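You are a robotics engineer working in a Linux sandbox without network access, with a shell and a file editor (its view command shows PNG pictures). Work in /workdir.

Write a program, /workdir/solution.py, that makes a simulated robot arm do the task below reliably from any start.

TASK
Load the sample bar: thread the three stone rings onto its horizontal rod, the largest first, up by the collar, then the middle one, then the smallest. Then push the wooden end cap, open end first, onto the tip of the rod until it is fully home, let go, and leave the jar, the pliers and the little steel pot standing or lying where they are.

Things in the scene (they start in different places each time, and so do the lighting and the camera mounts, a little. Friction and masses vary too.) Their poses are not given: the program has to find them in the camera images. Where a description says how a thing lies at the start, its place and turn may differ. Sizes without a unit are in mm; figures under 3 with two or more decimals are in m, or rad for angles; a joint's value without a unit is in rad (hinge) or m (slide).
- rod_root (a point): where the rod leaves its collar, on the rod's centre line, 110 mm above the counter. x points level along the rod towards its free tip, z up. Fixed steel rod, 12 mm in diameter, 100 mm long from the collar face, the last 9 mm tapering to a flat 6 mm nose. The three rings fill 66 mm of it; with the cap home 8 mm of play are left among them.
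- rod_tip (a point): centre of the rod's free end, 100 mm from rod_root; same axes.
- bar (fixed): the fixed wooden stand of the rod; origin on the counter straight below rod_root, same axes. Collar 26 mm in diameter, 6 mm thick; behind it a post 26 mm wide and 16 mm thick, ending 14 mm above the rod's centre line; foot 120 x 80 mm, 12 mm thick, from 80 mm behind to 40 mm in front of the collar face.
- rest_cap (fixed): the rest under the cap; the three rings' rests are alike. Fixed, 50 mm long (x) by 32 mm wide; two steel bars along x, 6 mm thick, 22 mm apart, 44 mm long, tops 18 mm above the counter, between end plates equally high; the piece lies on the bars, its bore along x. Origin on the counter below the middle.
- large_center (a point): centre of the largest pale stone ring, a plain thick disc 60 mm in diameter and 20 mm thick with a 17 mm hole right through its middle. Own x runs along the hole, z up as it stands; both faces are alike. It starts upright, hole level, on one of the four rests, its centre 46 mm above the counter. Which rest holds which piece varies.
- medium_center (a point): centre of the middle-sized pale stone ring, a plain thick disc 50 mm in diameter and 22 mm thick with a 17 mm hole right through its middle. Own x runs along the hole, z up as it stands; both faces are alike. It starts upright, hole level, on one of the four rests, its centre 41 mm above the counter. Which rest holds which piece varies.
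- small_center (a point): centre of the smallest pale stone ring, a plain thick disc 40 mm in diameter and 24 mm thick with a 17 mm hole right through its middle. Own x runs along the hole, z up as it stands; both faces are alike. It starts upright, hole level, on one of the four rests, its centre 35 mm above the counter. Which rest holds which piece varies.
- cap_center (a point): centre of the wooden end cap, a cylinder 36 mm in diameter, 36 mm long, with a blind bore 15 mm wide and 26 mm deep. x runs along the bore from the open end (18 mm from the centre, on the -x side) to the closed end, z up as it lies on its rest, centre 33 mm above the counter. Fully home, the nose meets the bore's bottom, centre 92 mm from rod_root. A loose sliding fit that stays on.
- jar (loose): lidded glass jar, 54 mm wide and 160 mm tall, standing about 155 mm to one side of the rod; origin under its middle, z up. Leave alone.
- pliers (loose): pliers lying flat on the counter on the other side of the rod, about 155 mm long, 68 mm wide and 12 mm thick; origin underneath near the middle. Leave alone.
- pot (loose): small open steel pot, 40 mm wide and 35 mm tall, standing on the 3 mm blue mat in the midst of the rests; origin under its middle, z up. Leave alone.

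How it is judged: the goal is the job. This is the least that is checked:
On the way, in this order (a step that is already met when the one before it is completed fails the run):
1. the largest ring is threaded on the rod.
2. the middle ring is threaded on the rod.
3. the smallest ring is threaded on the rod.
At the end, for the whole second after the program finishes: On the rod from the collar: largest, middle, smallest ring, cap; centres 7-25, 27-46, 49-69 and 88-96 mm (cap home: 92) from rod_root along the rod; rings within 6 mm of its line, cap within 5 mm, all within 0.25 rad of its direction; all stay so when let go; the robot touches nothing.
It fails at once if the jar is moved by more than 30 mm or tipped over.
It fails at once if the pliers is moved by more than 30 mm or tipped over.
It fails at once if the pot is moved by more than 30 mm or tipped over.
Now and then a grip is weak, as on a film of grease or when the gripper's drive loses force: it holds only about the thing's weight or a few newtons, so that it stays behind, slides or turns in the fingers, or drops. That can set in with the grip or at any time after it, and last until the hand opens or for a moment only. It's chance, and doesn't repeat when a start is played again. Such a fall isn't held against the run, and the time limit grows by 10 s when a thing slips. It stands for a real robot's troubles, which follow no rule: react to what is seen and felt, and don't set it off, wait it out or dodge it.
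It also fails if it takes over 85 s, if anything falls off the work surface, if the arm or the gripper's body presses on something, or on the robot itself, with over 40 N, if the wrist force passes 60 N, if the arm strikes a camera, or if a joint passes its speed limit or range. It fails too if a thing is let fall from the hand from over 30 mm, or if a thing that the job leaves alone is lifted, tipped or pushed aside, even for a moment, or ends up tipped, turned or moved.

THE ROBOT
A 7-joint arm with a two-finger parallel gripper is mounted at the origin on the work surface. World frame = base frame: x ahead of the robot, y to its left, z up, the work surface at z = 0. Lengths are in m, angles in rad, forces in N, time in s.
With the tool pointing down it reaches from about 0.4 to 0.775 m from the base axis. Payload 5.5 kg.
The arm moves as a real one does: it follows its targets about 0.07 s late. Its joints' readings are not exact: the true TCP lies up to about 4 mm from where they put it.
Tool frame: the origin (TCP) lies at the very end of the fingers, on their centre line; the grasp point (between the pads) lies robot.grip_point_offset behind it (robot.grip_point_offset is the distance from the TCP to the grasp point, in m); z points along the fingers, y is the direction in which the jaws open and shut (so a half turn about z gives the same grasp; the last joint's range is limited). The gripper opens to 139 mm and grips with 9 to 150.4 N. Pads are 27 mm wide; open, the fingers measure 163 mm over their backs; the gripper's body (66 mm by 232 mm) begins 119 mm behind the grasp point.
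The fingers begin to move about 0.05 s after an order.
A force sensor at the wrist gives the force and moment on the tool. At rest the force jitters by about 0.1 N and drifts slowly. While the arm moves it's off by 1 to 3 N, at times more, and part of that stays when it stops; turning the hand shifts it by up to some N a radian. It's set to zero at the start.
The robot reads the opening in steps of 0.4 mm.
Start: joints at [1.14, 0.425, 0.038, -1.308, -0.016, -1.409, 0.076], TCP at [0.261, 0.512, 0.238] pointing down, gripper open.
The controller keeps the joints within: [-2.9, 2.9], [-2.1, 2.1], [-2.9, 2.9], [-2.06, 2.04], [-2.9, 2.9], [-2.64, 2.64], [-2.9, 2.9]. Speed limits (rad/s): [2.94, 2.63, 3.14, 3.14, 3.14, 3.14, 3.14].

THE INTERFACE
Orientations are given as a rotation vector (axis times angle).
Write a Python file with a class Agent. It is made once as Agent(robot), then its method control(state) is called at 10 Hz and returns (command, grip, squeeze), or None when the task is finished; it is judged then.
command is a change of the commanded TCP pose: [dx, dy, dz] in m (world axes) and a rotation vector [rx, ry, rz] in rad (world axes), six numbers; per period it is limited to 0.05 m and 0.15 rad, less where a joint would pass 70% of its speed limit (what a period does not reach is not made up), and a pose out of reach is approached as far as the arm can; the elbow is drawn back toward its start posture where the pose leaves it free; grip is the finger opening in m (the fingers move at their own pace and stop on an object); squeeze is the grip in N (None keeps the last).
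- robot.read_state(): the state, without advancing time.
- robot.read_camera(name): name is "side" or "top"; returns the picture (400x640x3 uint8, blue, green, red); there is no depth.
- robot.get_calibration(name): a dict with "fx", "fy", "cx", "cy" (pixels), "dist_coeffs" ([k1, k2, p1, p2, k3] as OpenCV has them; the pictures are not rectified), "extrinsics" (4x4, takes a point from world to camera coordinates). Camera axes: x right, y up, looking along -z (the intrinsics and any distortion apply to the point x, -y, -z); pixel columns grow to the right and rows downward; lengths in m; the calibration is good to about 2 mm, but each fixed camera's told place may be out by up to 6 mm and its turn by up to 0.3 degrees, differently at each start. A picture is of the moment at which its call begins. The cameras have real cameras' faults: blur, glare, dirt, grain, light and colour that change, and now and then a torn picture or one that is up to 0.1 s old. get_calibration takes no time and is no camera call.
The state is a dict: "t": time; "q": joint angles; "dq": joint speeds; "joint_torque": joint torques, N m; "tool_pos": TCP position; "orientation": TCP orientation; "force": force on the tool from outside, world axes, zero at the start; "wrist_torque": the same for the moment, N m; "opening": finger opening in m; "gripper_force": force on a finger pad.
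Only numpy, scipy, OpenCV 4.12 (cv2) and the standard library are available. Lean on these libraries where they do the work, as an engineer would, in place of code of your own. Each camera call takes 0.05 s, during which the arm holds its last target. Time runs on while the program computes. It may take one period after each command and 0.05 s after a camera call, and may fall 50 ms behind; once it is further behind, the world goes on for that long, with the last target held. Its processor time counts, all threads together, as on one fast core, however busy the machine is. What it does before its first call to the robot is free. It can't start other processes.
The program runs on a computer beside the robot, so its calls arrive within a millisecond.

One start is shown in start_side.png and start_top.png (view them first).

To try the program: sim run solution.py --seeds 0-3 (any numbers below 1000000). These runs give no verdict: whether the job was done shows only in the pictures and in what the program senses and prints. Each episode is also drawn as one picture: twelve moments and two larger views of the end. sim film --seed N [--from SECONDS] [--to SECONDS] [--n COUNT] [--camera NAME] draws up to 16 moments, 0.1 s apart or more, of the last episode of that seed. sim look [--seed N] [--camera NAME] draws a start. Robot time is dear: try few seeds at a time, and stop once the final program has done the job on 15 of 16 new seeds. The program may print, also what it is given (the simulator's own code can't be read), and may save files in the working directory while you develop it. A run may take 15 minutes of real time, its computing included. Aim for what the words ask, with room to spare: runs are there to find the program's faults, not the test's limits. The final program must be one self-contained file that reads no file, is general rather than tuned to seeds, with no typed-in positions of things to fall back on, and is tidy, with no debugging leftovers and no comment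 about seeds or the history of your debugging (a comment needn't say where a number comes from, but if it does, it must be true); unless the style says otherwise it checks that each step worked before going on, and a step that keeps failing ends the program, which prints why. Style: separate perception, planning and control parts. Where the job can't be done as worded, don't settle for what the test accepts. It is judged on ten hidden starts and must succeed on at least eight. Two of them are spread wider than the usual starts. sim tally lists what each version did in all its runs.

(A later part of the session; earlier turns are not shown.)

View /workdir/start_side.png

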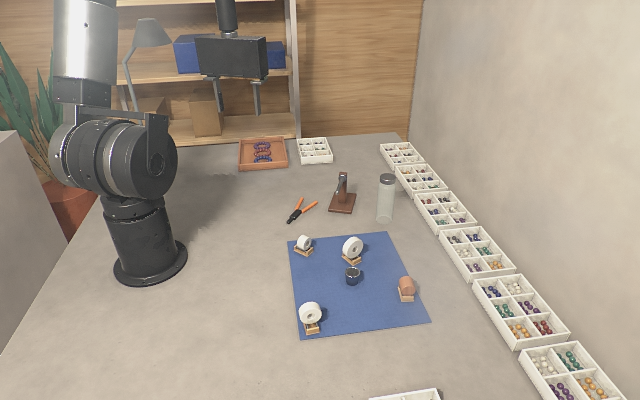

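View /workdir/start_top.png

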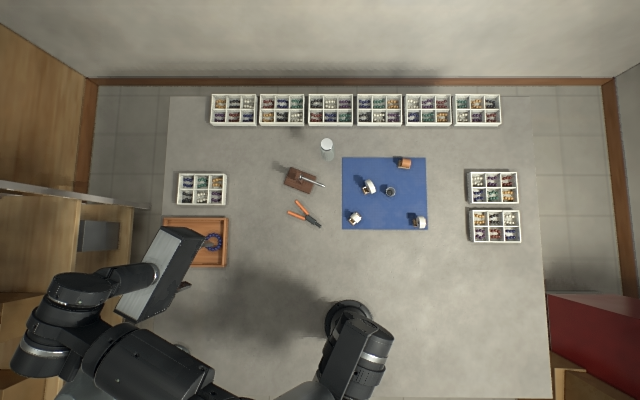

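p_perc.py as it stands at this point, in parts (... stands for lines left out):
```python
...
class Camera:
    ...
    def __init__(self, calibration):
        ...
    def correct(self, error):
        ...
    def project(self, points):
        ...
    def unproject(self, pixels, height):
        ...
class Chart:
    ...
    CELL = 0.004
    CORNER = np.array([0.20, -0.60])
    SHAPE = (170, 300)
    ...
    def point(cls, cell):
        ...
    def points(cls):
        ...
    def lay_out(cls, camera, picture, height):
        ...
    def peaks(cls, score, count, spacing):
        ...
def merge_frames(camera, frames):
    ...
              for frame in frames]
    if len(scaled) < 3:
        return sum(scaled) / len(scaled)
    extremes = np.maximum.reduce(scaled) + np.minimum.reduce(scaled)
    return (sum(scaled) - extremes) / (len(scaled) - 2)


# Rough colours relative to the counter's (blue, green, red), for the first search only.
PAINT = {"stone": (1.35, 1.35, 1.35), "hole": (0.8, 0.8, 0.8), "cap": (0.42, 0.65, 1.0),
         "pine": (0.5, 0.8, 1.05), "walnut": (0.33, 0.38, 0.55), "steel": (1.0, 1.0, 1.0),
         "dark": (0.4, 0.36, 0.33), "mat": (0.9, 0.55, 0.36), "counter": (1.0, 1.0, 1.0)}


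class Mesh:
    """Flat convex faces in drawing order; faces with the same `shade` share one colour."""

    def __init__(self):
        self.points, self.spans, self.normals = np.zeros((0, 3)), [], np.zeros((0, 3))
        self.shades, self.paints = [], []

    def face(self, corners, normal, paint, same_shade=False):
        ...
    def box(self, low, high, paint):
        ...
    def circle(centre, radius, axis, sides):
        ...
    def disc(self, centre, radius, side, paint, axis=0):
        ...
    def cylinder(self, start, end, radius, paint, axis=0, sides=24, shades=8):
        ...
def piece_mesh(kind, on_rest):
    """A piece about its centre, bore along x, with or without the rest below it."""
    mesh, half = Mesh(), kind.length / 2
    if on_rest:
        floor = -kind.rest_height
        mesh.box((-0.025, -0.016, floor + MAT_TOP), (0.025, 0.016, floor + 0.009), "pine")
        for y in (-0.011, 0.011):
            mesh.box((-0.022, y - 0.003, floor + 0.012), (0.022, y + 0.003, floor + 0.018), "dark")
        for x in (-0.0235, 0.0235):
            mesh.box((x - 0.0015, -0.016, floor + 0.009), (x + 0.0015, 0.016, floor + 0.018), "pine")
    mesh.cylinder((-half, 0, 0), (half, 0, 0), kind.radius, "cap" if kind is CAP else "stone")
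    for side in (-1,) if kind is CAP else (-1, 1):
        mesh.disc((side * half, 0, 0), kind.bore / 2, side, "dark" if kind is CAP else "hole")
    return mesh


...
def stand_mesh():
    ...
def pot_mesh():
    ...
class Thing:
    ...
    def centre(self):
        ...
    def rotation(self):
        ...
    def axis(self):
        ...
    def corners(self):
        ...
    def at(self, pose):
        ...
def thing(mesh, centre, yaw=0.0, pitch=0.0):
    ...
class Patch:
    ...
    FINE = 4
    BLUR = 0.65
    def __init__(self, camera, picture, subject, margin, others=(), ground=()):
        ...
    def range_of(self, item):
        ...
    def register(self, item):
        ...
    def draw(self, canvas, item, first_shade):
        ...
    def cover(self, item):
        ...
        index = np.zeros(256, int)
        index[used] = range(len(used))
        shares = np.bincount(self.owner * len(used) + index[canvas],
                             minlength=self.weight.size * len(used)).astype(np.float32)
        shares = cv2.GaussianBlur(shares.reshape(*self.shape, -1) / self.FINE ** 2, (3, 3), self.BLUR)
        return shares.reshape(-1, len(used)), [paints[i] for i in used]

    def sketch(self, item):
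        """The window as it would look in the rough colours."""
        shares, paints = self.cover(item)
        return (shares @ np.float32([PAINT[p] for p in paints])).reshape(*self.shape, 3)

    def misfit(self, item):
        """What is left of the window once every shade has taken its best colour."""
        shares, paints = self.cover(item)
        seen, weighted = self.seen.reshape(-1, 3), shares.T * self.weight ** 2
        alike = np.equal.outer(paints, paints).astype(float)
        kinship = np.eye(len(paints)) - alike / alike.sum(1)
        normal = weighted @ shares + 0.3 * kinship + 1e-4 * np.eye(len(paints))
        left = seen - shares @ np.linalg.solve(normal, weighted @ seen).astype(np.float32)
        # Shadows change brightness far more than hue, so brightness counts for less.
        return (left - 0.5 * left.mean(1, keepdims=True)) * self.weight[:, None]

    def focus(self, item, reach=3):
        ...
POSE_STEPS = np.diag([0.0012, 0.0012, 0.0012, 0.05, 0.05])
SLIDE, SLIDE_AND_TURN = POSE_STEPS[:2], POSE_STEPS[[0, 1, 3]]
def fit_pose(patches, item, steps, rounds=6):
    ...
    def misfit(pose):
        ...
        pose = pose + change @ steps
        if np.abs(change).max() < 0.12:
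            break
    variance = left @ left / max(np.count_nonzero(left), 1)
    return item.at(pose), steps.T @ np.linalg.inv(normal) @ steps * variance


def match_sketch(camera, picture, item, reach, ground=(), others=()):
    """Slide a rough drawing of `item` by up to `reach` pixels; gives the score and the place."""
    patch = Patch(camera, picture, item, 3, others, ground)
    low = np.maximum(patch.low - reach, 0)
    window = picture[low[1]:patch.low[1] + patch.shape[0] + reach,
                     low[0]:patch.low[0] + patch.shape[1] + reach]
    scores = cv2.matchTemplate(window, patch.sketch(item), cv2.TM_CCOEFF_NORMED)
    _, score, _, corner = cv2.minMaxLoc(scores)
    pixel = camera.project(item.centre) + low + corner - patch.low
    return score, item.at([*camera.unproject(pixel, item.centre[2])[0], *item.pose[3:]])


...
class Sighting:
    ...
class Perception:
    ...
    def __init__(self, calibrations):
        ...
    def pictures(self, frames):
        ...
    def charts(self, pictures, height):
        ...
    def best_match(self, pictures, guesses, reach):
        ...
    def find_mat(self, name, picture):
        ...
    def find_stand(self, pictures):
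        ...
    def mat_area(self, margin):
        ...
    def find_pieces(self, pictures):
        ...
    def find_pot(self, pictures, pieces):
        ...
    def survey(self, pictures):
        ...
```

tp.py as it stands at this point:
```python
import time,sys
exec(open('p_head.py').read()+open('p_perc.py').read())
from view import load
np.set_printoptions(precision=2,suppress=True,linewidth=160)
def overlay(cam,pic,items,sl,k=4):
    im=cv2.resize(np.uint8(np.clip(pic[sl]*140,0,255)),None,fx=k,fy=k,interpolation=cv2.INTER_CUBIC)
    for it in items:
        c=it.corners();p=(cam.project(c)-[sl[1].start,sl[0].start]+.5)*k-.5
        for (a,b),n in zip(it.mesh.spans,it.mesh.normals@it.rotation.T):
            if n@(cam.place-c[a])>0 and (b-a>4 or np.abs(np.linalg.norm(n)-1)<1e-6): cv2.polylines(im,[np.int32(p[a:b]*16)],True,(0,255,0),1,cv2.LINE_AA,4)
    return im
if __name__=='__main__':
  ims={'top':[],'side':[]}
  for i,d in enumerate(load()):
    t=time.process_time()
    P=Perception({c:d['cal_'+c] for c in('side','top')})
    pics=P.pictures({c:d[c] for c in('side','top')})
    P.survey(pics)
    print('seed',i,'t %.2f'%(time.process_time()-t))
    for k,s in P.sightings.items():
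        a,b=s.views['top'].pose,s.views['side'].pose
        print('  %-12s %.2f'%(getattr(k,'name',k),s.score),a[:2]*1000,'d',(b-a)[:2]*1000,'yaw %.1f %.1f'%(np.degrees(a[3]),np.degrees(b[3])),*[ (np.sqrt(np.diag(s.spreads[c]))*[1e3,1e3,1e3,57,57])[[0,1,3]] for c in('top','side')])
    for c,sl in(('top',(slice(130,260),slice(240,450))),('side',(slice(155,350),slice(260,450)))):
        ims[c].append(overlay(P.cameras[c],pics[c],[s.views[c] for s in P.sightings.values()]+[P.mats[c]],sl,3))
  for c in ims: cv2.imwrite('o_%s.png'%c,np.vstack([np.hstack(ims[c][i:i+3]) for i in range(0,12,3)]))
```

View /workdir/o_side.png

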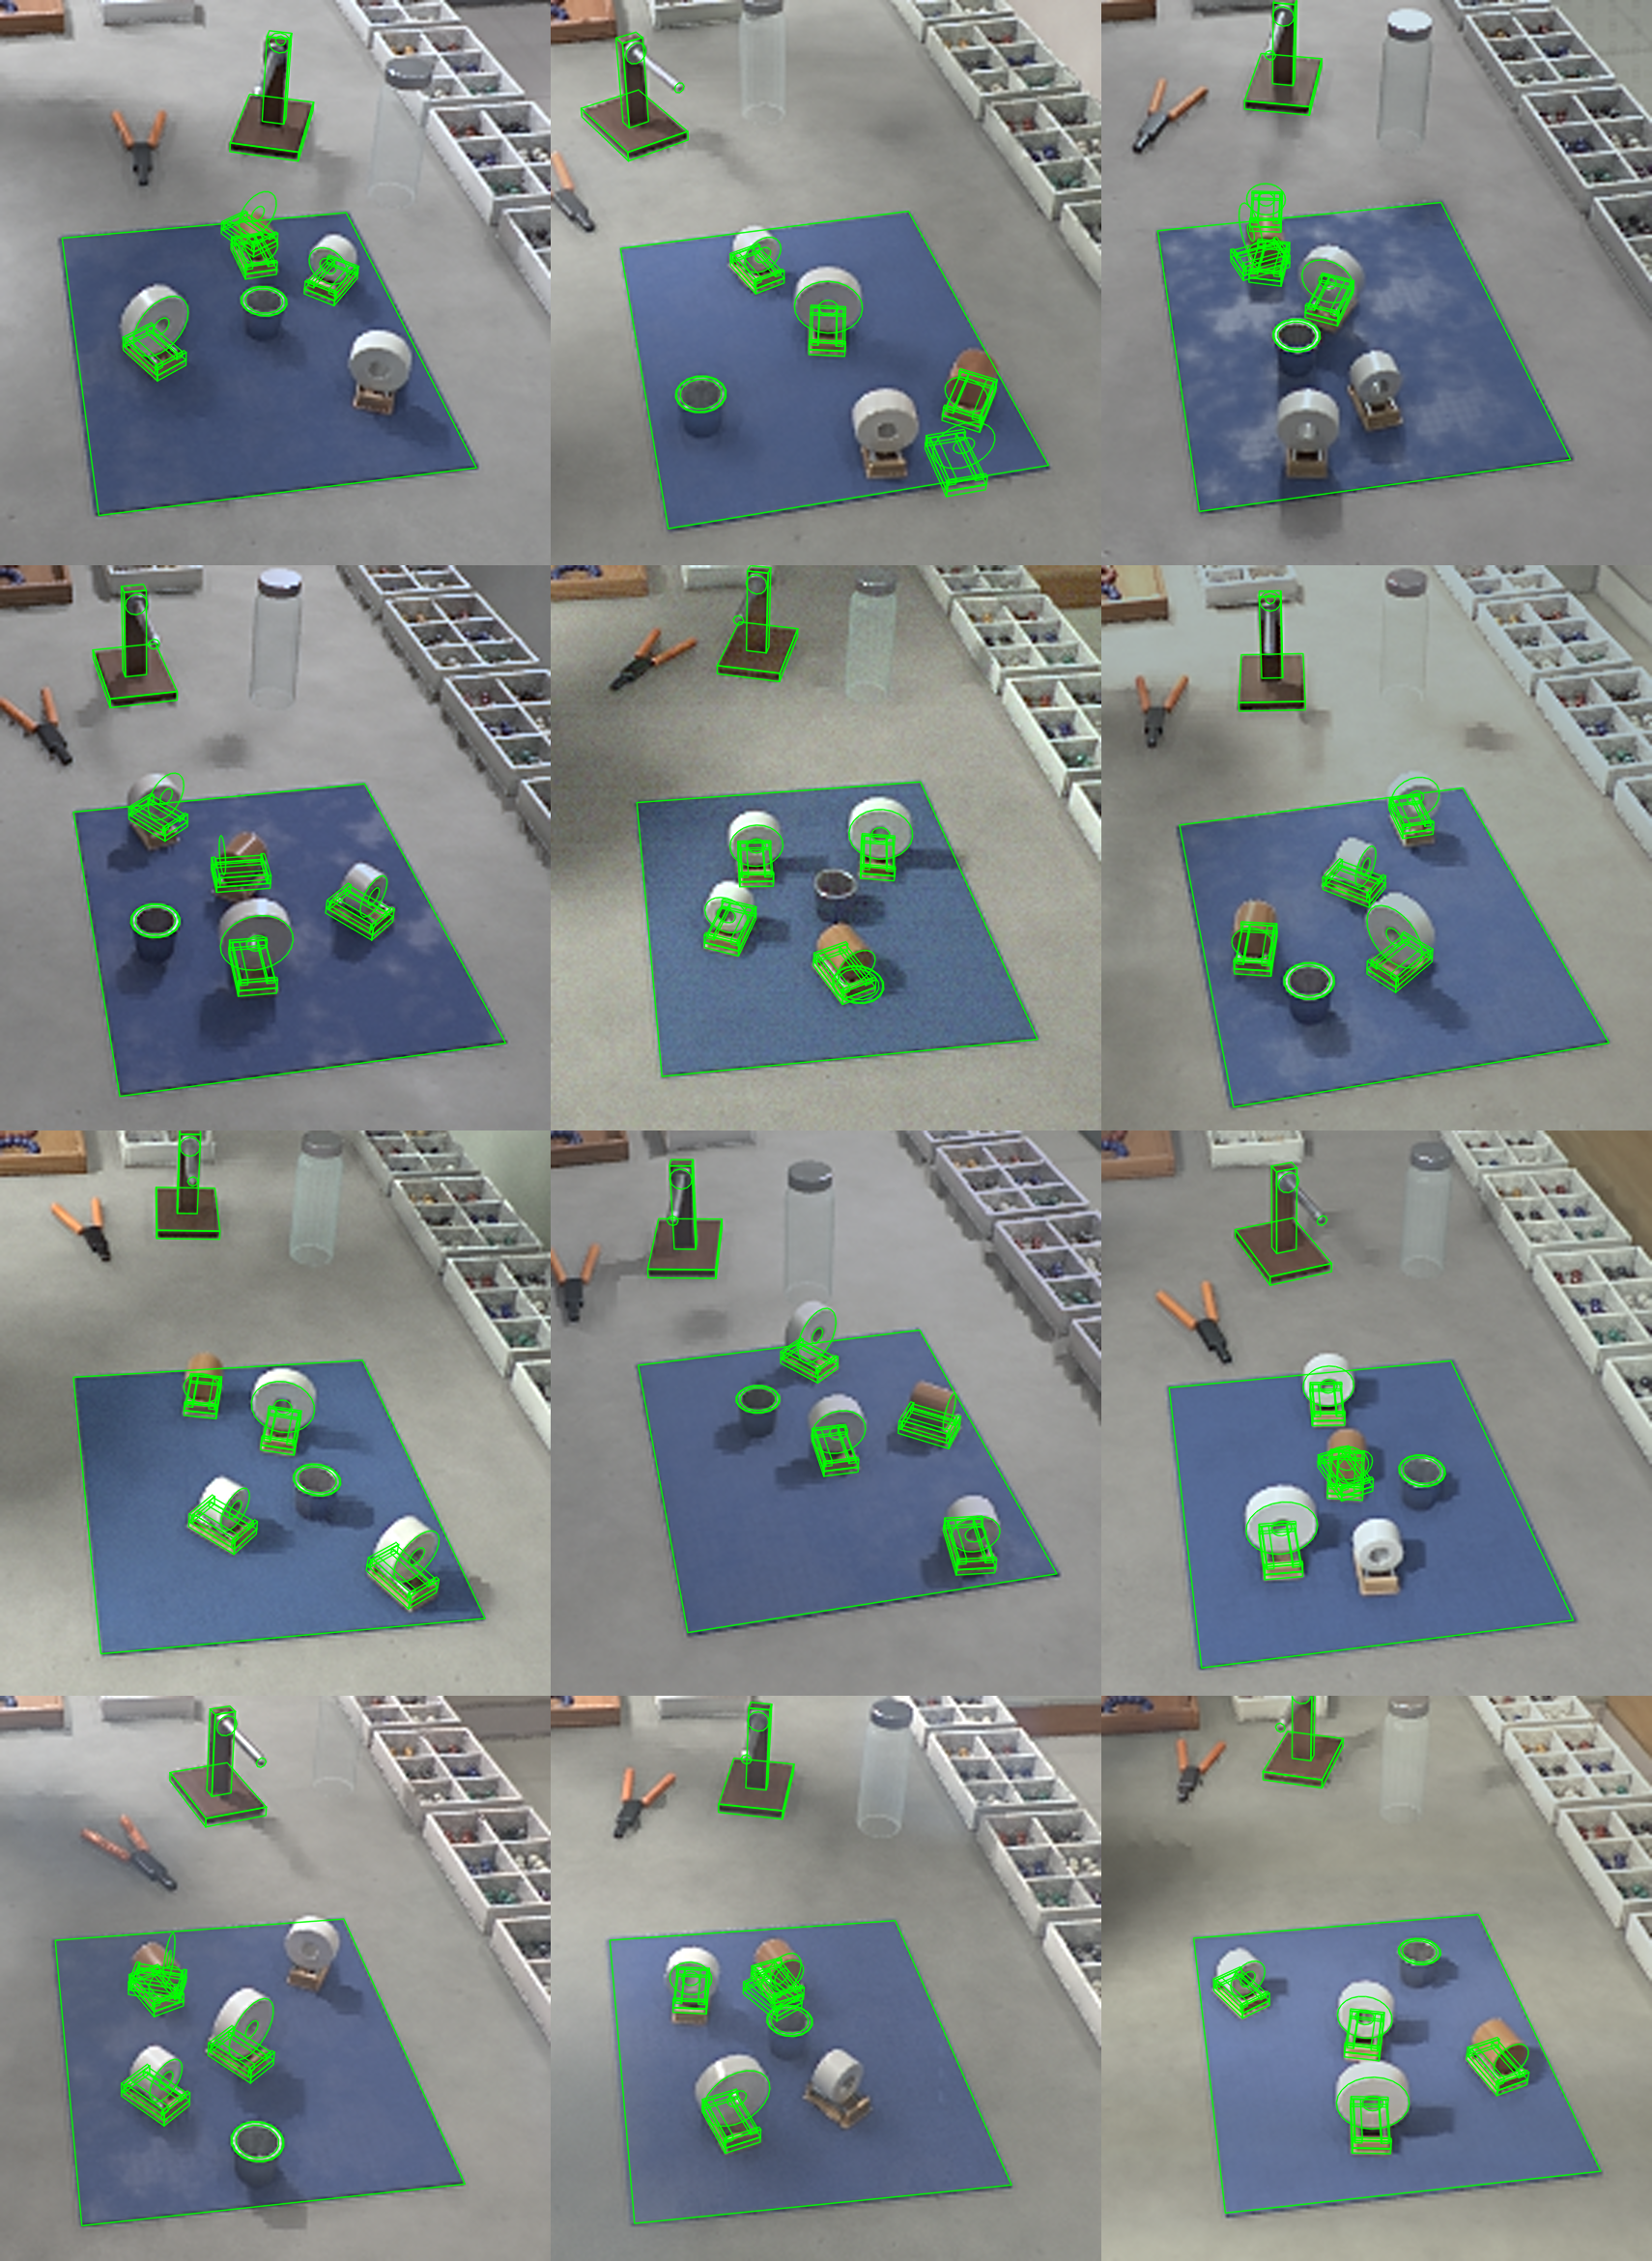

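```bash
cd /workdir; python3 - <<'E'
s=open('p_perc.py').read()
a=s.index('# Rough colours relative');b=s.index('class Mesh:')
s=s[:a]+'''def warmth(picture):
    """Red against blue, whatever the brightness: below 0 on the mat, above 0 on wood."""
    smooth = cv2.GaussianBlur(picture, (0, 0), 0.5)
    return (smooth[..., 2] - smooth[..., 0]) / (smooth[..., 2] + smooth[..., 0] + 0.05)


'''+s[b:]
a=s.index('    def sketch(');b=s.index('    def misfit(self')
s=s[:a]+s[b:]
a=s.index('def match_sketch')
s=s[:a]+'''def unexplained(patches, item):
    """The squared misfit over the whole windows, for weighing one guess against another."""
    for patch in patches:
        patch.weight = np.ones_like(patch.weight)
    return sum(float(np.square(patch.misfit(item)).sum()) for patch in patches)


class Perception:
    """Finds the things in the pictures and keeps the cameras' poses corrected."""
    # Each paint's warmth, with the mat's at -1.
    WARMTH = {"stone": 0.0, "steel": 0.0, "dark": -0.2, "cap": 0.9, "pine": 0.7}

    def __init__(self, calibrations):
        self.cameras = {name: Camera(c) for name, c in calibrations.items()}
        self.mat = None
        self.things = {}
        self.landmarks = {}

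    def pictures(self, frames):
        return {name: merge_frames(self.cameras[name], shots) for name, shots in frames.items()}

    def patches(self, pictures, item, margin, others=()):
        return [Patch(self.cameras[name], picture, item, margin, others, [self.mat])
                for name, picture in pictures.items()]

    def adjust(self, touched=None):
        """Correct the cameras so that they agree on the landmarks and with what was touched.

        A landmark is a height, a pixel in each camera and the pixels' uncertainty;
        `touched` maps landmarks to their places as the arm found them.
        """
        keys, touched = list(self.landmarks), touched or {}
        heights, pixels, spreads = zip(*self.landmarks.values())
        doubt = np.repeat([0.0035, np.radians(0.17)], 3)

        def misfit(values):
            places = values[12:].reshape(-1, 2)
            parts = [(places[keys.index(key)] - place[:2]) / 0.0004 for key, place in touched.items()]
            for error, (name, camera) in zip(values[:12].reshape(2, 6), self.cameras.items()):
                camera.correct(error)
                off = camera.project(np.c_[places, heights]) - [p[name] for p in pixels]
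                parts += [error / doubt, (off / np.c_[spreads, spreads]).ravel()]
            return np.concatenate(parts)

        start = [self.cameras["top"].unproject(p["top"], h)[0, :2] for h, p in zip(heights, pixels)]
        values = least_squares(misfit, np.r_[np.zeros(12), np.ravel(start)], loss="soft_l1",
                               f_scale=2.0, x_scale=0.003, max_nfev=12, ftol=1e-3).x
        misfit(values)
        places = dict(zip(keys, np.c_[values[12:].reshape(-1, 2), heights]))
        corners = np.array([places["mat", i] for i in range(4)])
        self.mat = thing(Mesh().face(corners - corners.mean(0), UP, "mat"), corners.mean(0))
        for key, item in self.things.items():
            item.pose[:3] = places[key]
        if "stand" in self.things:
            self.things["stand"].pose[:3] = places["tip"] - ROD_LENGTH * self.things["stand"].axis

    def find_mat(self, pictures):
        """Take the mat's corners as the first landmarks."""
        corners = {}
        for name, picture in pictures.items():
            chart = Chart.lay_out(self.cameras[name], -warmth(picture), MAT_TOP)
            blue = np.uint8(chart > cv2.blur(chart, (31, 31)).max() / 2)
            blue = cv2.morphologyEx(blue, cv2.MORPH_OPEN, np.ones((3, 3)))
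            outlines = cv2.findContours(blue, cv2.RETR_EXTERNAL, cv2.CHAIN_APPROX_NONE)[0]
            if not outlines:
                raise Failure(f"the {name} camera does not show the mat")
            box = cv2.boxPoints(cv2.minAreaRect(max(outlines, key=cv2.contourArea)))[:, ::-1]
            box = Chart.point(box[np.argsort(np.arctan2(*(box - box.mean(0)).T))])
            corners[name] = self.cameras[name].project(np.c_[box, np.full(4, MAT_TOP)])
        for i in range(4):
            self.landmarks["mat", i] = (MAT_TOP, {name: c[i] for name, c in corners.items()}, 1.0)
        self.adjust()

    def find_stand(self, pictures):
        """Look for the dark brown foot, then try the whole stand both ways round."""
        marks = []
        for name, picture in pictures.items():
            chart = Chart.lay_out(self.cameras[name], picture, 0.012)
            log = np.log(cv2.GaussianBlur(chart, (0, 0), 0.8) + 0.05)
            marks.append(np.clip(log[..., 2] - log[..., 1], -0.1, 0.3) * 3 - log[..., 1])
        yaws, scores = np.arange(0, np.pi, np.pi / 18), []
        for yaw in yaws:
            size = (0.080 / Chart.CELL, 0.120 / Chart.CELL)
            outline = cv2.boxPoints(((24, 24), size, -np.degrees(yaw))).round().astype(np.int32)
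            foot = cv2.fillConvexPoly(np.zeros((49, 49), np.float32), outline, 1.0)
            scores.append(np.pad(sum(cv2.matchTemplate(m, foot, cv2.TM_CCOEFF_NORMED) for m in marks), 24))
        reachable = np.linalg.norm(Chart.points(), axis=2) < 0.85
        cell, = Chart.peaks(np.max(scores, 0) * reachable, 1, 0)
        along = yaws[np.argmax([score[cell] for score in scores])]
        guesses = [thing(stand_mesh(), (*(Chart.point(cell) + 0.020 * heading(yaw)[:2]), ROD_HEIGHT), yaw)
                   for yaw in (along, along - np.pi)]
        fits = [fit_pose(self.patches(pictures, g, 6), g, SLIDE_AND_TURN, 3)[0] for g in guesses]
        windows = [patch for fit in fits for patch in self.patches(pictures, fit, 3)]
        return min(fits, key=lambda fit: unexplained(windows, fit))

    def paint_evidence(self, name, picture):
        """For each paint, how much better than the bare ground it explains each pixel's warmth."""
        outline = np.int32(self.cameras[name].project(self.mat.corners()) * 16)
        mat = cv2.fillConvexPoly(np.zeros(picture.shape[:2], np.uint8), outline, 255, cv2.LINE_AA, 4)
        seen = warmth(picture)
        seen = np.clip(seen / -np.median(seen[mat > 0]), -1, 1)
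        ground = cv2.GaussianBlur(mat.astype(np.float32), (0, 0), 0.7) / -255
        return {paint: np.abs(seen - ground) - np.abs(seen - value) for paint, value in self.WARMTH.items()}

    def slide(self, pictures, evidence, guess):
        """The best score for `guess` within 20 mm of where it is, and the thing moved there."""
        shifts = np.dstack([*np.mgrid[-10:11, -10:11] * 0.002, np.zeros((21, 21))])
        total, reach = 0, 9
        for name, patch in zip(pictures, self.patches(pictures, guess, 1)):
            shares, paints = patch.cover(guess)
            size, middle = np.add(patch.shape[::-1], 2 * reach), patch.low + np.subtract(patch.shape[::-1], 1) / 2
            scores = 0
            for paint in set(paints) & set(self.WARMTH):
                shape = shares[:, np.equal(paints, paint)].sum(1).reshape(patch.shape)
                window = cv2.getRectSubPix(evidence[name][paint], tuple(map(int, size)), tuple(middle))
                scores = scores + cv2.matchTemplate(window, shape, cv2.TM_CCORR)
            here, *moved = patch.camera.project(guess.centre + np.eye(4, 3, -1) * 0.01)
            offsets = shifts @ ((moved - here) / 0.01) + reach
            total = total + cv2.remap(scores, offsets.astype(np.float32), None, cv2.INTER_LINEAR)
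        best = np.unravel_index(np.argmax(total), total.shape)
        return total[best], guess.at(guess.pose + np.r_[shifts[best], 0, 0])

    def find_on_mat(self, pictures):
        """Find what stands out from the mat, and decide which piece, or the pot, each is."""
        evidence = {name: self.paint_evidence(name, picture) for name, picture in pictures.items()}
        marks = []
        for name, paints in evidence.items():
            mark = np.clip(np.maximum(paints["stone"], paints["pine"]), 0, 1)
            marks.append(cv2.GaussianBlur(Chart.lay_out(self.cameras[name], mark, 0.035), (0, 0), 3))
        outline = (self.mat.corners()[:, :2] - Chart.CORNER) / Chart.CELL
        on_mat = cv2.fillConvexPoly(np.zeros(Chart.SHAPE, np.uint8), np.int32(outline[:, ::-1]), 1)
        cells = Chart.peaks(np.prod(marks, 0) * cv2.dilate(on_mat, np.ones((11, 11))), 5, 0.05)

        def best(guesses):
            return max((self.slide(pictures, evidence, g) for g in guesses), key=lambda match: match[0])

        def on_rest(kind, place, yaw):
            return thing(piece_mesh(kind, True), (*place, kind.rest_height), yaw)

        table = []
        for place in map(Chart.point, cells):
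            row = [best([thing(pot_mesh(), (*place, MAT_TOP + POT_HEIGHT))])]
            rough = best(on_rest(kind, place, yaw) for kind in (MEDIUM, CAP)
                         for yaw in np.arange(-np.pi, 0, np.pi / 6))[1]
            table.append(row + [best(on_rest(kind, rough.centre[:2], rough.pose[3] + turn)
                                     for turn in (-0.25, 0, 0.25)) for kind in KINDS])
        self.table = np.array([[score for score, _ in row] for row in table])
        rows, columns = linear_sum_assignment([[score for score, _ in row] for row in table], True)
        return {("pot", *KINDS)[column]: table[row][column][1] for row, column in zip(rows, columns)}

    def survey(self, pictures):
        """Find the stand, the pieces and the pot, and take them all as landmarks."""
        self.find_mat(pictures)
        self.things = {**self.find_on_mat(pictures), "stand": self.find_stand(pictures)}
        self.dbg = {}
        for key, item in self.things.items():
            others = [other for other in self.things.values() if other is not item]
            steps = SLIDE if key == "pot" else SLIDE_AND_TURN
            fits = {name: fit_pose([patch], item, steps)
                    for name, patch in zip(pictures, self.patches(pictures, item, 5, others))}
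            self.dbg[key] = fits
            if key != "pot":
                item.pose[3] = np.average([fit.pose[3] for fit, _ in fits.values()],
                                          weights=[1 / spread[3, 3] for _, spread in fits.values()])
            self.mark(key, {name: fit.centre for name, (fit, _) in fits.items()})
            if key == "stand":
                self.mark("tip", {name: fit.centre + ROD_LENGTH * item.axis for name, (fit, _) in fits.items()})
        self.adjust()
        cap = self.things[CAP]
        windows = self.patches(pictures, cap, 1, [t for t in self.things.values() if t is not cap])
        self.capdbg=[unexplained(windows, cap.at(cap.pose + [0, 0, 0, turn, 0])) for turn in (0, np.pi)]

    def mark(self, key, points):
        pixels = {name: self.cameras[name].project(point)[0] for name, point in points.items()}
        self.landmarks[key] = (points["top"][2], pixels, 0.3)


'''
s=s.replace('"dark" if kind is CAP else "hole"','"dark" if kind is CAP else "stone"')
open('p_perc.py','w').write(s)
s=open('tp.py').read()
a=s.index('    for k,s in P.sight');b=s.index('    for c,sl')
s=s[:a]+'''    print(P.capdbg)
    if '-v' in sys.argv: print(P.table)
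    for k,it in P.things.items():
        f=P.dbg[k];h,px,_=P.landmarks[k]
        print('  %-12s'%(getattr(k,'name',k)),it.pose[:2]*1000,'res',*[(P.cameras[c].unproject(px[c],h)[0]-it.centre)[:2]*1000 for c in('top','side')],'yaw %.1f  t %.1f s %.1f'%tuple(np.degrees([it.pose[3],f['top'][0].pose[3]-it.pose[3],f['side'][0].pose[3]-it.pose[3]])))
'''+s[b:].replace("[s.views[c] for s in P.sightings.values()]+[P.mats[c]]","list(P.things.values())+[P.mat]")
open('tp.py','w').write(s)
E
OMP_NUM_THREADS=1 python3 tp.py -v
```

```text
seed 0 t 3.02
[4.759505987167358, 4.876472473144531]
[[ 256.26  305.55  337.08  348.52  501.86]
 [ 313.33  567.74  511.26  429.8   143.42]
 [ 264.21  192.46  276.41  330.4    86.4 ]
 [ 324.57  361.66  458.56  416.52  113.54]
 [ -14.26  -91.63 -125.67 -147.26 -296.24]]
  cap          [575.4  -41.73] res [-0.19  0.06] [ 0.08 -0.04] yaw -85.9  t -0.6 s 0.2
  large ring   [ 456.78 -166.15] res [-0.23 -0.92] [0.17 0.83] yaw -61.2  t -0.8 s 0.5
  small ring   [641.47 -89.65] res [-0.18  1.12] [-0.21 -1.19] yaw -131.8  t 0.4 s -0.3
  middle ring  [ 637.67 -240.8 ] res [-0.03  0.35] [-0.05 -0.23] yaw -114.2  t 0.2 s -0.2
  pot          [ 560.31 -144.56] res [ 0.15 -0.23] [-0.03  0.18] yaw 0.0  t 0.0 s 0.0
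  stand        [648.35 190.79] res [ 0.1  -0.21] [-0.11  0.25] yaw -114.2  t -0.3 s 0.4
seed 1 t 2.72
[5.371421813964844, 5.332564473152161]
[[ 370.43  515.83  610.87  536.59  245.11]
 [ 328.98  358.47  418.57  472.05  690.32]
 [ 285.16  553.15  500.75  405.03  154.2 ]
 [ 250.49  297.23  322.56  336.68  107.78]
 [ -19.84 -267.6  -230.28 -202.94 -438.08]]
  middle ring  [ 566.52 -287.9 ] res [-0.84  0.35] [ 0.22 -0.09] yaw -98.3  t -2.5 s 1.3
  cap          [ 655.27 -250.18] res [1.3  0.91] [-0.6  -0.75] yaw -126.6  t -0.9 s 0.2
  large ring   [ 558.3  -141.84] res [-1.04  0.13] [0.39 0.04] yaw -105.7  t -0.9 s 0.7
  small ring   [512.82 -41.75] res [-0.78  0.22] [ 0.32 -0.13] yaw -71.5  t 1.6 s -1.3
  pot          [ 428.52 -226.13] res [-0.33 -0.65] [0.14 0.42] yaw 0.0  t 0.0 s 0.0
  stand        [434.41 249.57] res [ 0.5  -0.14] [-0.29  0.  ] yaw -68.5  t -0.4 s 0.5
seed 2 t 2.86
[8.032291412353516, 8.040062427520752]
[[235.95 293.02 326.6  339.53 471.5 ]
 [358.32 469.16 554.91 490.94 166.33]
 [269.57 443.39 434.43 367.8  119.19]
 [301.36 196.39 311.74 380.1   83.23]
 [ 26.59 252.23 228.98 177.39  -4.39]]
  cap          [492.65 -32.48] res [-0.2  3.5] [-0.58 -4.68] yaw -94.2  t 0.8 s -0.3
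  small ring   [ 486.5  -273.59] res [-1.   -2.09] [0.45 1.09] yaw -100.5  t -0.5 s 0.5
  middle ring  [ 540.79 -109.34] res [-0.42 -1.99] [0.52 2.02] yaw -121.8  t -5.5 s 7.5
  pot          [ 555.12 -228.89] res [-0.26 -2.1 ] [0.34 1.25] yaw 0.0  t 0.0 s 0.0
  large ring   [ 536.29 -131.24] res [4.37 0.71] [-1.19 -1.07] yaw -101.5  t -4.4 s 10.1
  stand        [570.19 288.39] res [-0.32  0.06] [0.39 0.54] yaw -109.8  t -0.0 s 0.1
seed 3 t 2.62
[14.011085033416748, 13.673893213272095]
[[ 291.69  297.74  381.55  412.32  520.31]
 [ 331.81  615.77  553.42  454.09  168.82]
 [ 279.06  268.02  326.97  363.     79.31]
 [ 216.47  269.46  274.73  265.72   37.77]
 [   2.44 -319.22 -272.99 -224.04 -491.33]]
  cap          [ 529.91 -110.99] res [-1.48  0.59] [ 0.49 -0.34] yaw -129.4  t -1.0 s 0.5
  large ring   [ 514.15 -223.24] res [-0.33 -1.49] [0.28 0.98] yaw -93.3  t 0.2 s -0.2
  small ring   [ 625.2  -171.14] res [1.64 0.15] [-0.64 -0.4 ] yaw -53.2  t -2.1 s 1.0
  middle ring  [460.92 -20.28] res [0.85 0.6 ] [-0.47 -0.89] yaw -74.6  t -1.4 s 0.6
  pot          [ 437.5 -183.5] res [-0.43 -0.27] [0.17 0.23] yaw 0.0  t 0.0 s 0.0
  stand        [487.49 267.02] res [-0.03 -0.05] [0.01 0.46] yaw -86.0  t 0.8 s -1.0
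seed 4 t 2.65
[13.763538837432861, 13.685514211654663]
[[266.43 514.33 458.51 368.59 165.83]
 [338.85 372.62 456.64 495.45 725.62]
 [272.59 395.47 442.83 384.1  187.82]
 [298.53 350.23 396.42 412.86 198.59]
 [ 62.71   8.7   46.35  73.04 -80.25]]
  large ring   [ 610.63 -103.96] res [-0.78 -0.13] [0.38 0.3 ] yaw -105.3  t -1.3 s 2.1
  cap          [ 546.12 -249.11] res [0.3  0.28] [-0.13 -0.21] yaw -69.7  t 0.7 s -0.1
  middle ring  [490.79 -98.33] res [-1.02  0.85] [ 0.34 -0.77] yaw -94.1  t -1.0 s 1.9
  small ring   [ 456.25 -182.33] res [-1.09  0.27] [ 0.37 -0.14] yaw -115.0  t 1.6 s -0.8
  pot          [ 554.81 -167.59] res [ 0.41 -0.65] [-0.08  0.48] yaw 0.0  t 0.0 s 0.0
  stand        [550.95 301.97] res [ 0.58 -0.31] [-0.49  0.12] yaw -110.9  t -0.1 s 0.2
seed 5 t 2.52
[8.687029838562012, 8.67135739326477]
[[295.08 250.16 368.47 430.29 599.19]
 [322.67 529.23 513.81 447.77 178.41]
 [226.56 261.52 273.4  260.21  61.99]
 [253.9  234.6  284.5  322.    82.4 ]
 [ -8.87 -43.05 -22.92 -13.71 -90.92]]
  cap          [ 432.62 -176.32] res [-0.63 -0.44] [0.26 0.38] yaw -106.9  t -0.9 s 0.5
  large ring   [ 551.46 -217.74] res [-0.77  1.08] [ 0.14 -0.59] yaw -144.3  t 1.5 s -1.3
  middle ring  [619.   -33.05] res [-0.63  0.24] [ 0.26 -0.13] yaw -90.5  t -0.8 s 0.5
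  small ring   [ 538.94 -109.54] res [1.39 0.16] [-0.59 -0.37] yaw -45.5  t -0.9 s 1.3
  pot          [ 464.57 -250.31] res [-0.18 -0.02] [0.06 0.03] yaw 0.0  t 0.0 s 0.0
  stand        [531.39 266.85] res [ 0.53 -0.45] [-0.28  0.16] yaw -101.0  t 0.1 s -0.1
seed 6 t 2.54
[5.260769367218018, 5.17182731628418]
[[ 366.99  573.64  612.97  536.17  254.41]
 [ 265.76  516.37  456.08  364.43  148.96]
 [ 220.57  252.04  277.05  288.92  450.91]
 [ 312.26  323.91  399.38  444.41  146.84]
 [  37.35 -211.38 -170.29 -125.75 -381.09]]
  middle ring  [ 637.61 -282.58] res [-0.32 -1.  ] [0.27 0.61] yaw -63.7  t -0.6 s 0.1
  large ring   [578.27 -86.13] res [-0.43  0.42] [ 0.12 -0.37] yaw -109.8  t -0.0 s 0.0
  cap          [511.46 -23.9 ] res [-0.32  1.05] [-0.02 -1.34] yaw -104.6  t 0.8 s -0.6
  small ring   [ 500.32 -207.64] res [ 1.02 -0.71] [-0.29  0.4 ] yaw -47.1  t 1.3 s -0.9
  pot          [ 585.86 -189.33] res [0.07 0.11] [-0.05 -0.1 ] yaw 0.0  t 0.0 s 0.0
  stand        [550.18 351.55] res [-0.11 -0.11] [0.12 0.53] yaw -96.3  t 0.1 s -0.1
seed 7 t 2.83
[10.91440200805664, 11.265902519226074]
[[ 285.14  302.12  333.64  361.84  408.81]
 [ 345.73  273.16  388.83  442.13  147.04]
 [ 279.33  310.7   376.75  338.14   74.57]
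 [ 178.88  231.94  226.55  216.46  -10.34]
 [  13.15 -265.01 -225.93 -185.41 -407.19]]
  cap          [ 645.09 -134.75] res [-0.2   0.62] [-0.06 -0.54] yaw -39.1  t -4.4 s 1.0
  small ring   [ 627.43 -289.09] res [-0.24 -0.52] [0.17 0.34] yaw -96.9  t 1.3 s -0.6
  middle ring  [ 548.16 -151.04] res [ 0.06 -0.17] [0.   0.15] yaw -91.5  t 1.1 s -0.2
  large ring   [557.84 -11.37] res [ 1.17 -0.43] [-0.5   0.36] yaw -54.8  t -2.3 s 1.5
  pot          [486.58 -96.38] res [ 0.16 -0.04] [-0.07  0.03] yaw 0.0  t 0.0 s 0.0
  stand        [461.77 227.93] res [-0.46 -0.  ] [ 0.24 -0.03] yaw -103.2  t 0.1 s -0.1
seed 8 t 2.67
[10.33981704711914, 10.516504287719727]
[[ 273.86  293.45  355.2   391.92  536.55]
 [ 325.25  577.73  516.72  426.5   128.9 ]
 [ 237.71  287.44  304.17  286.2    55.38]
 [ 318.23  189.13  321.87  391.77   64.14]
 [ -21.09 -118.56  -84.15  -35.29 -129.96]]
  cap          [ 541.76 -141.41] res [0.74 0.6 ] [-0.38 -0.62] yaw -103.2  t -2.0 s 0.4
  large ring   [ 466.25 -226.4 ] res [ 0.07 -0.33] [-0.    0.21] yaw -93.1  t -0.9 s 0.5
  middle ring  [543.97 -36.15] res [ 0.06 -0.32] [0.02 0.38] yaw -98.0  t -0.6 s 0.5
  small ring   [ 543.48 -256.15] res [-0.83 -0.7 ] [0.34 0.49] yaw -95.9  t 0.1 s -0.0
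  pot          [ 603.19 -176.67] res [-0.16 -0.19] [0.1  0.18] yaw 0.0  t 0.0 s 0.0
  stand        [552.01 257.71] res [0.08 0.21] [-0.18 -0.16] yaw -76.7  t 0.0 s -0.0
seed 9 t 2.87
[5.354588627815247, 5.757146239280701]
[[272.14 289.   357.25 397.38 510.95]
 [309.47 534.5  506.99 442.35 182.53]
 [321.27 343.59 417.55 455.87 171.26]
 [251.65 347.11 380.27 341.84 115.64]
 [ 69.19  -2.     1.24   4.69 -74.01]]
  cap          [480.95 -66.97] res [-0.33  0.34] [ 0.11 -0.32] yaw -70.1  t 1.4 s -0.7
  large ring   [ 544.68 -167.16] res [ 0.17 -0.18] [-0.04  0.12] yaw -52.1  t -1.1 s 0.5
  small ring   [ 461.93 -207.  ] res [ 0.37 -0.49] [-0.1  0.3] yaw -51.5  t -2.3 s 0.9
  middle ring  [636.18 -57.01] res [-0.24  1.07] [-0.14 -1.13] yaw -120.3  t 0.6 s -0.4
  pot          [ 530.61 -294.28] res [-0.44  0.02] [0.13 0.03] yaw 0.0  t 0.0 s 0.0
  stand        [613.27 281.71] res [ 0.54 -0.43] [-0.06  0.52] yaw -77.0  t -0.0 s 0.0
seed 10 t 2.56
[10.474255561828613, 9.808491706848145]
[[260.96 268.14 341.17 389.25 505.57]
 [337.93 639.46 582.35 478.2  191.39]
 [258.39 330.76 408.46 361.17 123.85]
 [307.97 298.37 367.09 416.95 120.43]
 [ 40.13  88.3  114.62  98.67  34.96]]
  cap          [547.39 -65.74] res [ 0.56 -0.3 ] [-0.21  0.23] yaw -74.3  t 0.4 s -0.3
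  large ring   [ 475.74 -237.78] res [-0.27 -0.67] [0.13 0.42] yaw -75.1  t -0.9 s 0.4
  middle ring  [461.31 -81.85] res [-1.06 -0.21] [0.45 0.29] yaw -103.9  t 0.2 s -0.1
  small ring   [ 570.65 -221.65] res [ 0.18 -0.18] [-0.05  0.09] yaw -55.2  t -1.1 s 0.5
  pot          [ 544.71 -116.73] res [-0.57  6.21] [-0.42 -3.73] yaw 0.0  t 0.0 s 0.0
  stand        [585.21 297.08] res [ 0.35 -0.34] [-0.17  0.54] yaw -107.7  t -0.1 s 0.3
seed 11 t 2.72
[9.639506220817566, 9.403921127319336]
[[ 351.01  710.56  624.48  512.65  314.53]
 [ 320.03  388.45  452.8   486.76  727.54]
 [ 293.78  447.69  488.91  422.62  230.09]
 [ 261.46  241.74  320.7   360.12  166.92]
 [  52.42 -142.37 -133.05  -96.31 -290.4 ]]
  large ring   [ 515.76 -259.78] res [-0.61 -0.26] [0.23 0.22] yaw -100.6  t -3.9 s 1.5
  cap          [ 643.67 -205.38] res [0.41 1.06] [-0.36 -0.83] yaw -74.0  t -1.1 s 0.2
  middle ring  [ 533.13 -149.58] res [-0.07 -0.24] [0.06 0.21] yaw -107.0  t -0.2 s 0.1
  small ring   [425.46 -75.27] res [-0.59 -1.33] [0.35 1.53] yaw -61.5  t -1.4 s 0.4
  pot          [603.3  -68.63] res [-1.36  0.35] [ 0.54 -0.13] yaw 0.0  t 0.0 s 0.0
  stand        [553.6 378.2] res [0.86 0.15] [-0.66 -0.42] yaw -113.2  t 0.1 s -0.3
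```

```bash
cd /workdir; python3 - <<'E'
s=open('p_perc.py').read()
a=s.index('    def find_on_mat');b=s.index('    def survey')
s=s[:a]+'''    def mat_area(self):
        """The chart's cells on the mat or within 20 mm of it."""
        outline = (self.mat.corners()[:, :2] - Chart.CORNER) / Chart.CELL
        area = cv2.fillConvexPoly(np.zeros(Chart.SHAPE, np.uint8), np.int32(outline[:, ::-1]), 1)
        return cv2.dilate(area, np.ones((11, 11))) > 0

    def find_pieces(self, pictures):
        """Find what stands out from the mat, and decide which piece each is."""
        evidence = {name: self.paint_evidence(name, picture) for name, picture in pictures.items()}
        marks = []
        for name, paints in evidence.items():
            mark = np.clip(np.maximum(paints["stone"], paints["pine"]), 0, 1)
            marks.append(cv2.GaussianBlur(Chart.lay_out(self.cameras[name], mark, 0.035), (0, 0), 3))

        def best(kinds, place, yaws):
            guesses = [thing(piece_mesh(k, True), (*place, k.rest_height), yaw) for k in kinds for yaw in yaws]
            return max((self.slide(pictures, evidence, g) for g in guesses), key=lambda match: match[0])

        rough = [best((MEDIUM, CAP), Chart.point(cell), np.arange(-np.pi, 0, np.pi / 6))
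                 for cell in Chart.peaks(np.prod(marks, 0) * self.mat_area(), 6, 0.05)]
        found = []
        for _, item in sorted(rough, key=lambda match: -match[0]):
            if all(np.linalg.norm(item.centre - other.centre) > 0.05 for other in found):
                found.append(item)
        if len(found) < len(KINDS):
            raise Failure("fewer than four pieces can be seen on the mat")
        table = [[best([kind], item.centre[:2], item.pose[3] + np.array([-0.25, 0, 0.25])) for kind in KINDS]
                 for item in found[:len(KINDS)]]
        self.table = np.array([[score for score, _ in row] for row in table])
        rows, columns = linear_sum_assignment([[score for score, _ in row] for row in table], True)
        return {KINDS[column]: table[row][column][1] for row, column in zip(rows, columns)}

    def find_pot(self, pictures, pieces):
        """Look for a bright rim around a dark inside, away from the pieces."""
        height = MAT_TOP + POT_HEIGHT
        radius = np.hypot(*np.mgrid[-7:8, -7:8]) * Chart.CELL
        rim = np.exp(-((radius - POT_RADIUS + 0.001) / 0.0035) ** 2).astype(np.float32)
        score = sum(np.pad(cv2.matchTemplate(Chart.lay_out(self.cameras[name], picture[..., 2], height),
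                                             rim, cv2.TM_CCOEFF_NORMED), 7) for name, picture in pictures.items())
        free = self.mat_area()
        for piece in pieces:
            free &= np.linalg.norm(Chart.points() - piece.centre[:2], axis=2) > 0.045
        cell, = Chart.peaks(score * free, 1, 0)
        self.potdbg=[score[c] for c in Chart.peaks(score * free, 2, 0.02)]
        return thing(pot_mesh(), (*Chart.point(cell), height))

'''+s[b:]
s=s.replace('''        self.things = {**self.find_on_mat(pictures), "stand": self.find_stand(pictures)}
''','''        pieces = self.find_pieces(pictures)
        self.things = {**pieces, "pot": self.find_pot(pictures, pieces.values()),
                       "stand": self.find_stand(pictures)}
''')
a=s.index('        cap = self.things[CAP]');b=s.index('    def mark(')
s=s[:a]+'\n'+s[b:]
open('p_perc.py','w').write(s)
E
sed -i 's/P.capdbg/P.potdbg/' tp.py; OMP_NUM_THREADS=1 python3 tp.py | grep -E "seed|pot|^\[|ring" | head -40;  OMP_NUM_THREADS=1 python3 -m cProfile -s tottime tp.py | grep -A18 tottime
```

```bash
cd /workdir; cat > x1.py <<'E'
def rot(p): return Rotation.from_euler("ZYX",[p[3],p[4],np.pi])
class Agent:
    def __init__(s,robot):
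        s.r=robot; s.g=s.run(); s.grip=0.08; s.sq=9; s.tag=''; s.log=[]
    def control(s,st):
        s.st=st
        s.log.append((s.tag,st,getattr(s,'pose',None),s.grip))
        try: return next(s.g)
        except StopIteration:
            import pickle; pickle.dump(s.log,open('/workdir/log1.pkl','wb')); return None
    def step(s,p):
        p=np.array(p,float); c=np.r_[p[:3]-s.pose[:3],(rot(p)*rot(s.pose).inv()).as_rotvec()]; s.pose=p
        return c,s.grip,s.sq
    def move(s,p,v=0.35):
        p=np.array(p,float);a=s.pose.copy();n=int(np.ceil(max(np.linalg.norm(p[:3]-a[:3])/v,abs(p[3]-a[3])/1.4)/0.1))
        f=np.convolve(np.ones(n)/n,np.ones(3)/3).cumsum()
        for k in f: yield s.step(a+(p-a)*k)
    def wait(s,n):
        for i in range(n): yield s.step(s.pose)
    def snap(s,n):
        for c in('side','top'): cv2.imwrite('/workdir/s_%s_%s.png'%(n,c),s.r.read_camera(c))
    def run(s):
        P=Perception({c:s.r.get_calibration(c) for c in('side','top')})
        fr={c:[s.r.read_camera(c) for i in range(5)] for c in('side','top')}
        P.survey(P.pictures(fr))
        e=Rotation.from_rotvec(s.st['orientation']).as_euler('ZYX')
        s.pose=np.r_[s.st['tool_pos'],e[0],0]
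        print(e, s.r.read_state()['t'])
        S=P.things['stand'];ax=S.axis;yaw=S.pose[3];lat=np.cross(UP,ax)
        print(S.pose)
        s.tag='go';s.grip=0.05
        yield from s.move([*(S.centre+ax*0.07+UP*0.09),yaw+np.pi,0])
        yield from s.move([*(S.centre+ax*0.07-UP*0.012),yaw+np.pi,0],0.2)
        yield from s.wait(4); s.snap('a')
        for off in (0,0.005):
            s.tag='shift';s.grip=0.05
            yield from s.wait(3)
            yield from s.move([*(S.centre+ax*0.07-UP*0.012+lat*off),yaw+np.pi,0],0.2)
            yield from s.wait(3)
            s.tag='close';s.grip=0.0
            yield from s.wait(10)
        s.tag='open';s.grip=0.05
        yield from s.wait(3)
        yield from s.move([*(S.centre+ax*0.135-UP*0.012),yaw+np.pi,0],0.2)
        s.grip=0.0;s.sq=30
        yield from s.wait(6)
        s.tag='touch';f0=s.st['force']
        for i in range(45):
            if abs((s.st['force']-f0)@ax)>6: break
            yield s.step(s.pose-np.r_[ax*0.0008,0,0])
        s.tag='hold'
        yield from s.wait(5); s.snap('b')
        s.tag='back'
        yield from s.move(s.pose+np.r_[ax*0.02,0,0],0.2)
        L=P.things[LARGE];s.grip=0.078;s.tag='pick'
        yield from s.move([*(L.centre+UP*0.1),L.pose[3]+np.pi,0])
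        yield from s.move([*(L.centre-UP*0.014),L.pose[3]+np.pi,0],0.2)
        yield from s.wait(3); s.snap('c')
        s.grip=0.0;s.sq=30;s.tag='grasp'
        yield from s.wait(7)
        s.tag='lift'
        yield from s.move([*(L.centre+UP*0.07),L.pose[3]+np.pi,0],0.2)
        yield from s.move([*(S.centre+ax*0.14-UP*0.014),yaw+np.pi,0])
        yield from s.wait(4); s.snap('d')
E
cat p_head.py p_perc.py x1.py > e1.py; sim run e1.py --seeds 3-3
cat > pl.py <<'E'
import pickle,numpy as np
np.set_printoptions(precision=2,suppress=True,linewidth=200)
for tag,st,p,g in pickle.load(open('log1.pkl','rb')):
    if p is not None: print('%5.1f %-6s'%(st['t'],tag),st['tool_pos']*1e3,'err',(st['tool_pos']-p[:3])*1e3,'F',st['force'],'M',st['wrist_torque'],'op %.1f gf %.1f q7 %.2f'%(st['opening']*1e3,st['gripper_force'],st['q'][6]))
E
python3 pl.py
```

```text
seed 0 t 3.00
[np.float32(1.3483567), np.float32(0.48741728)]
  large ring   [ 456.78 -166.14] res [-0.23 -0.92] [0.17 0.82] yaw -61.2  t -0.8 s 0.5
  middle ring  [ 637.67 -240.79] res [-0.03  0.35] [-0.05 -0.23] yaw -114.2  t 0.2 s -0.2
  small ring   [641.48 -89.64] res [-0.18  1.12] [-0.21 -1.19] yaw -131.8  t 0.4 s -0.3
  pot          [ 560.33 -144.54] res [ 0.14 -0.25] [-0.02  0.21] yaw 0.0  t 0.0 s 0.0
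seed 1 t 2.67
[np.float32(1.023067), np.float32(0.44315204)]
  middle ring  [ 566.53 -287.89] res [-0.8   0.35] [ 0.21 -0.09] yaw -98.3  t -2.4 s 1.3
  large ring   [ 558.29 -141.84] res [-1.05  0.13] [0.39 0.04] yaw -105.7  t -0.9 s 0.7
  small ring   [512.81 -41.75] res [-0.78  0.22] [ 0.32 -0.13] yaw -71.5  t 1.6 s -1.3
  pot          [ 428.51 -226.13] res [-0.34 -0.64] [0.14 0.42] yaw 0.0  t 0.0 s 0.0
seed 2 t 2.52
[np.float32(1.2220163), np.float32(0.52983236)]
  middle ring  [ 484.64 -284.35] res [ 0.03 -0.47] [0.02 0.23] yaw -101.9  t -1.3 s 0.7
  large ring   [ 541.1  -122.11] res [-0.35  0.66] [ 0.06 -0.53] yaw -128.4  t 1.0 s -1.4
  small ring   [ 552.8  -242.12] res [-0.2 -0.9] [0.17 0.54] yaw -86.8  t -0.4 s 0.3
  pot          [ 495.86 -181.89] res [-0.16  0.43] [ 0.02 -0.29] yaw 0.0  t 0.0 s 0.0
seed 3 t 2.74
[np.float32(1.2653675), np.float32(0.547965)]
  large ring   [ 514.17 -223.22] res [-0.34 -1.5 ] [0.29 0.99] yaw -93.4  t 0.3 s -0.3
  small ring   [ 625.2  -171.14] res [1.65 0.16] [-0.65 -0.41] yaw -53.2  t -2.1 s 1.0
  middle ring  [460.92 -20.28] res [0.86 0.6 ] [-0.47 -0.9 ] yaw -74.6  t -1.4 s 0.6
  pot          [ 437.5  -183.49] res [-0.42 -0.27] [0.17 0.23] yaw 0.0  t 0.0 s 0.0
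seed 4 t 2.73
[np.float32(1.1633337), np.float32(0.48494923)]
  large ring   [ 610.58 -104.05] res [-0.71 -0.14] [0.35 0.29] yaw -105.3  t -1.3 s 2.1
  middle ring  [490.81 -98.39] res [-1.01  0.81] [ 0.34 -0.73] yaw -94.1  t -1.0 s 1.9
  small ring   [ 456.28 -182.39] res [-1.08  0.23] [ 0.37 -0.11] yaw -115.0  t 1.6 s -0.8
  pot          [ 554.76 -167.62] res [ 0.3  -0.52] [-0.05  0.39] yaw 0.0  t 0.0 s 0.0
seed 5 t 2.68
[np.float32(1.2425473), np.float32(0.50946975)]
  large ring   [ 551.46 -217.74] res [-0.77  1.08] [ 0.14 -0.59] yaw -144.3  t 1.5 s -1.3
  small ring   [ 538.94 -109.54] res [1.39 0.16] [-0.59 -0.37] yaw -45.5  t -0.9 s 1.3
  middle ring  [619.   -33.05] res [-0.63  0.24] [ 0.26 -0.13] yaw -90.5  t -0.8 s 0.5
  pot          [ 464.57 -250.31] res [-0.18 -0.02] [0.06 0.03] yaw 0.0  t 0.0 s 0.0
seed 6 t 2.65
[np.float32(1.131291), np.float32(0.5766518)]
  middle ring  [ 637.6  -282.55] res [-0.37 -0.96] [0.28 0.6 ] yaw -63.7  t -0.6 s 0.1
  large ring   [578.24 -86.09] res [-0.46  0.44] [ 0.13 -0.39] yaw -109.8  t -0.1 s 0.0
   ncalls  tottime  percall  cumtime  percall filename:lineno(function)
     9096    8.867    0.001    8.867    0.001 {matchTemplate}
    28830    5.457    0.000    5.457    0.000 {projectPoints}
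     9202    3.004    0.000    9.345    0.001 <string>:291(cover)
    13210    1.443    0.000    7.210    0.001 <string>:283(draw)
    30680    1.208    0.000    1.553    0.000 <string>:229(rotation)
     6322    1.064    0.000    9.183    0.001 <string>:306(misfit)
    49711    1.021    0.000    1.021    0.000 {method 'reduce' of 'numpy.ufunc' objects}
     1440    0.843    0.001   15.518    0.011 <string>:457(slide)
   254688    0.719    0.000    0.719    0.000 {fillConvexPoly}
     9322    0.532    0.000    0.532    0.000 {GaussianBlur}
    18675    0.514    0.000    0.841    0.000 _index_tricks_impl.py:344(__getitem__)
        2    0.428    0.214    0.428    0.214 {imwrite}
       24    0.408    0.017    0.911    0.038 <string>:126(merge_frames)
     8420    0.401    0.000    0.401    0.000 <string>:73(correct)
    17266    0.332    0.000    1.268    0.000 <string>:237(corners)
    57405    0.322    0.000    0.322    0.000 {method 'astype' of 'numpy.ndarray' objects}
     7054    0.314    0.000    0.541    0.000 _linalg.py:382(solve)
     4198    0.229    0.000    2.677    0.001 <string>:388(misfit)
```

```text
seed 3: stopped at 4.63 s: the program stopped with an error, or used up its computing time (4.63 s, 1.12 s of it while the program computed)
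  peaks (forces smoothed over 0.04 s; joint_speed as a share of its limit): {'wrist_N': 3.07, 'joint_speed': 0.35}
  printed:
    Traceback (most recent call last):
      File "/workdir/e1.py", line 554, in control
        try: return next(s.g)
                    ~~~~^^^^^
      File "/workdir/e1.py", line 584, in run
        yield from s.move([*(S.centre+ax*0.07-UP*0.012+lat*off),yaw+np.pi,0],0.2)
      File "/workdir/e1.py", line 562, in move
        f=np.convolve(np.ones(n)/n,np.ones(3)/3).cumsum()
          ~~~~~~~~~~~^^^^^^^^^^^^^^^^^^^^^^^^^^^
    ValueError: v cannot be empty
    [ 1.10002864e+00  5.08589814e-05 -3.14139297e+00] 1.625
    [ 0.48749377  0.26703256  0.11       -1.50128463  0.        ]
seed 3 drawn, picture: /workdir/pics/film_13_3.png
1 run
Traceback (most recent call last):
  File "/workdir/pl.py", line 3, in <module>
    for tag,st,p,g in pickle.load(open('log1.pkl','rb')):
                                  ~~~~^^^^^^^^^^^^^^^^^
FileNotFoundError: [Errno 2] No such file or directory: 'log1.pkl'
```

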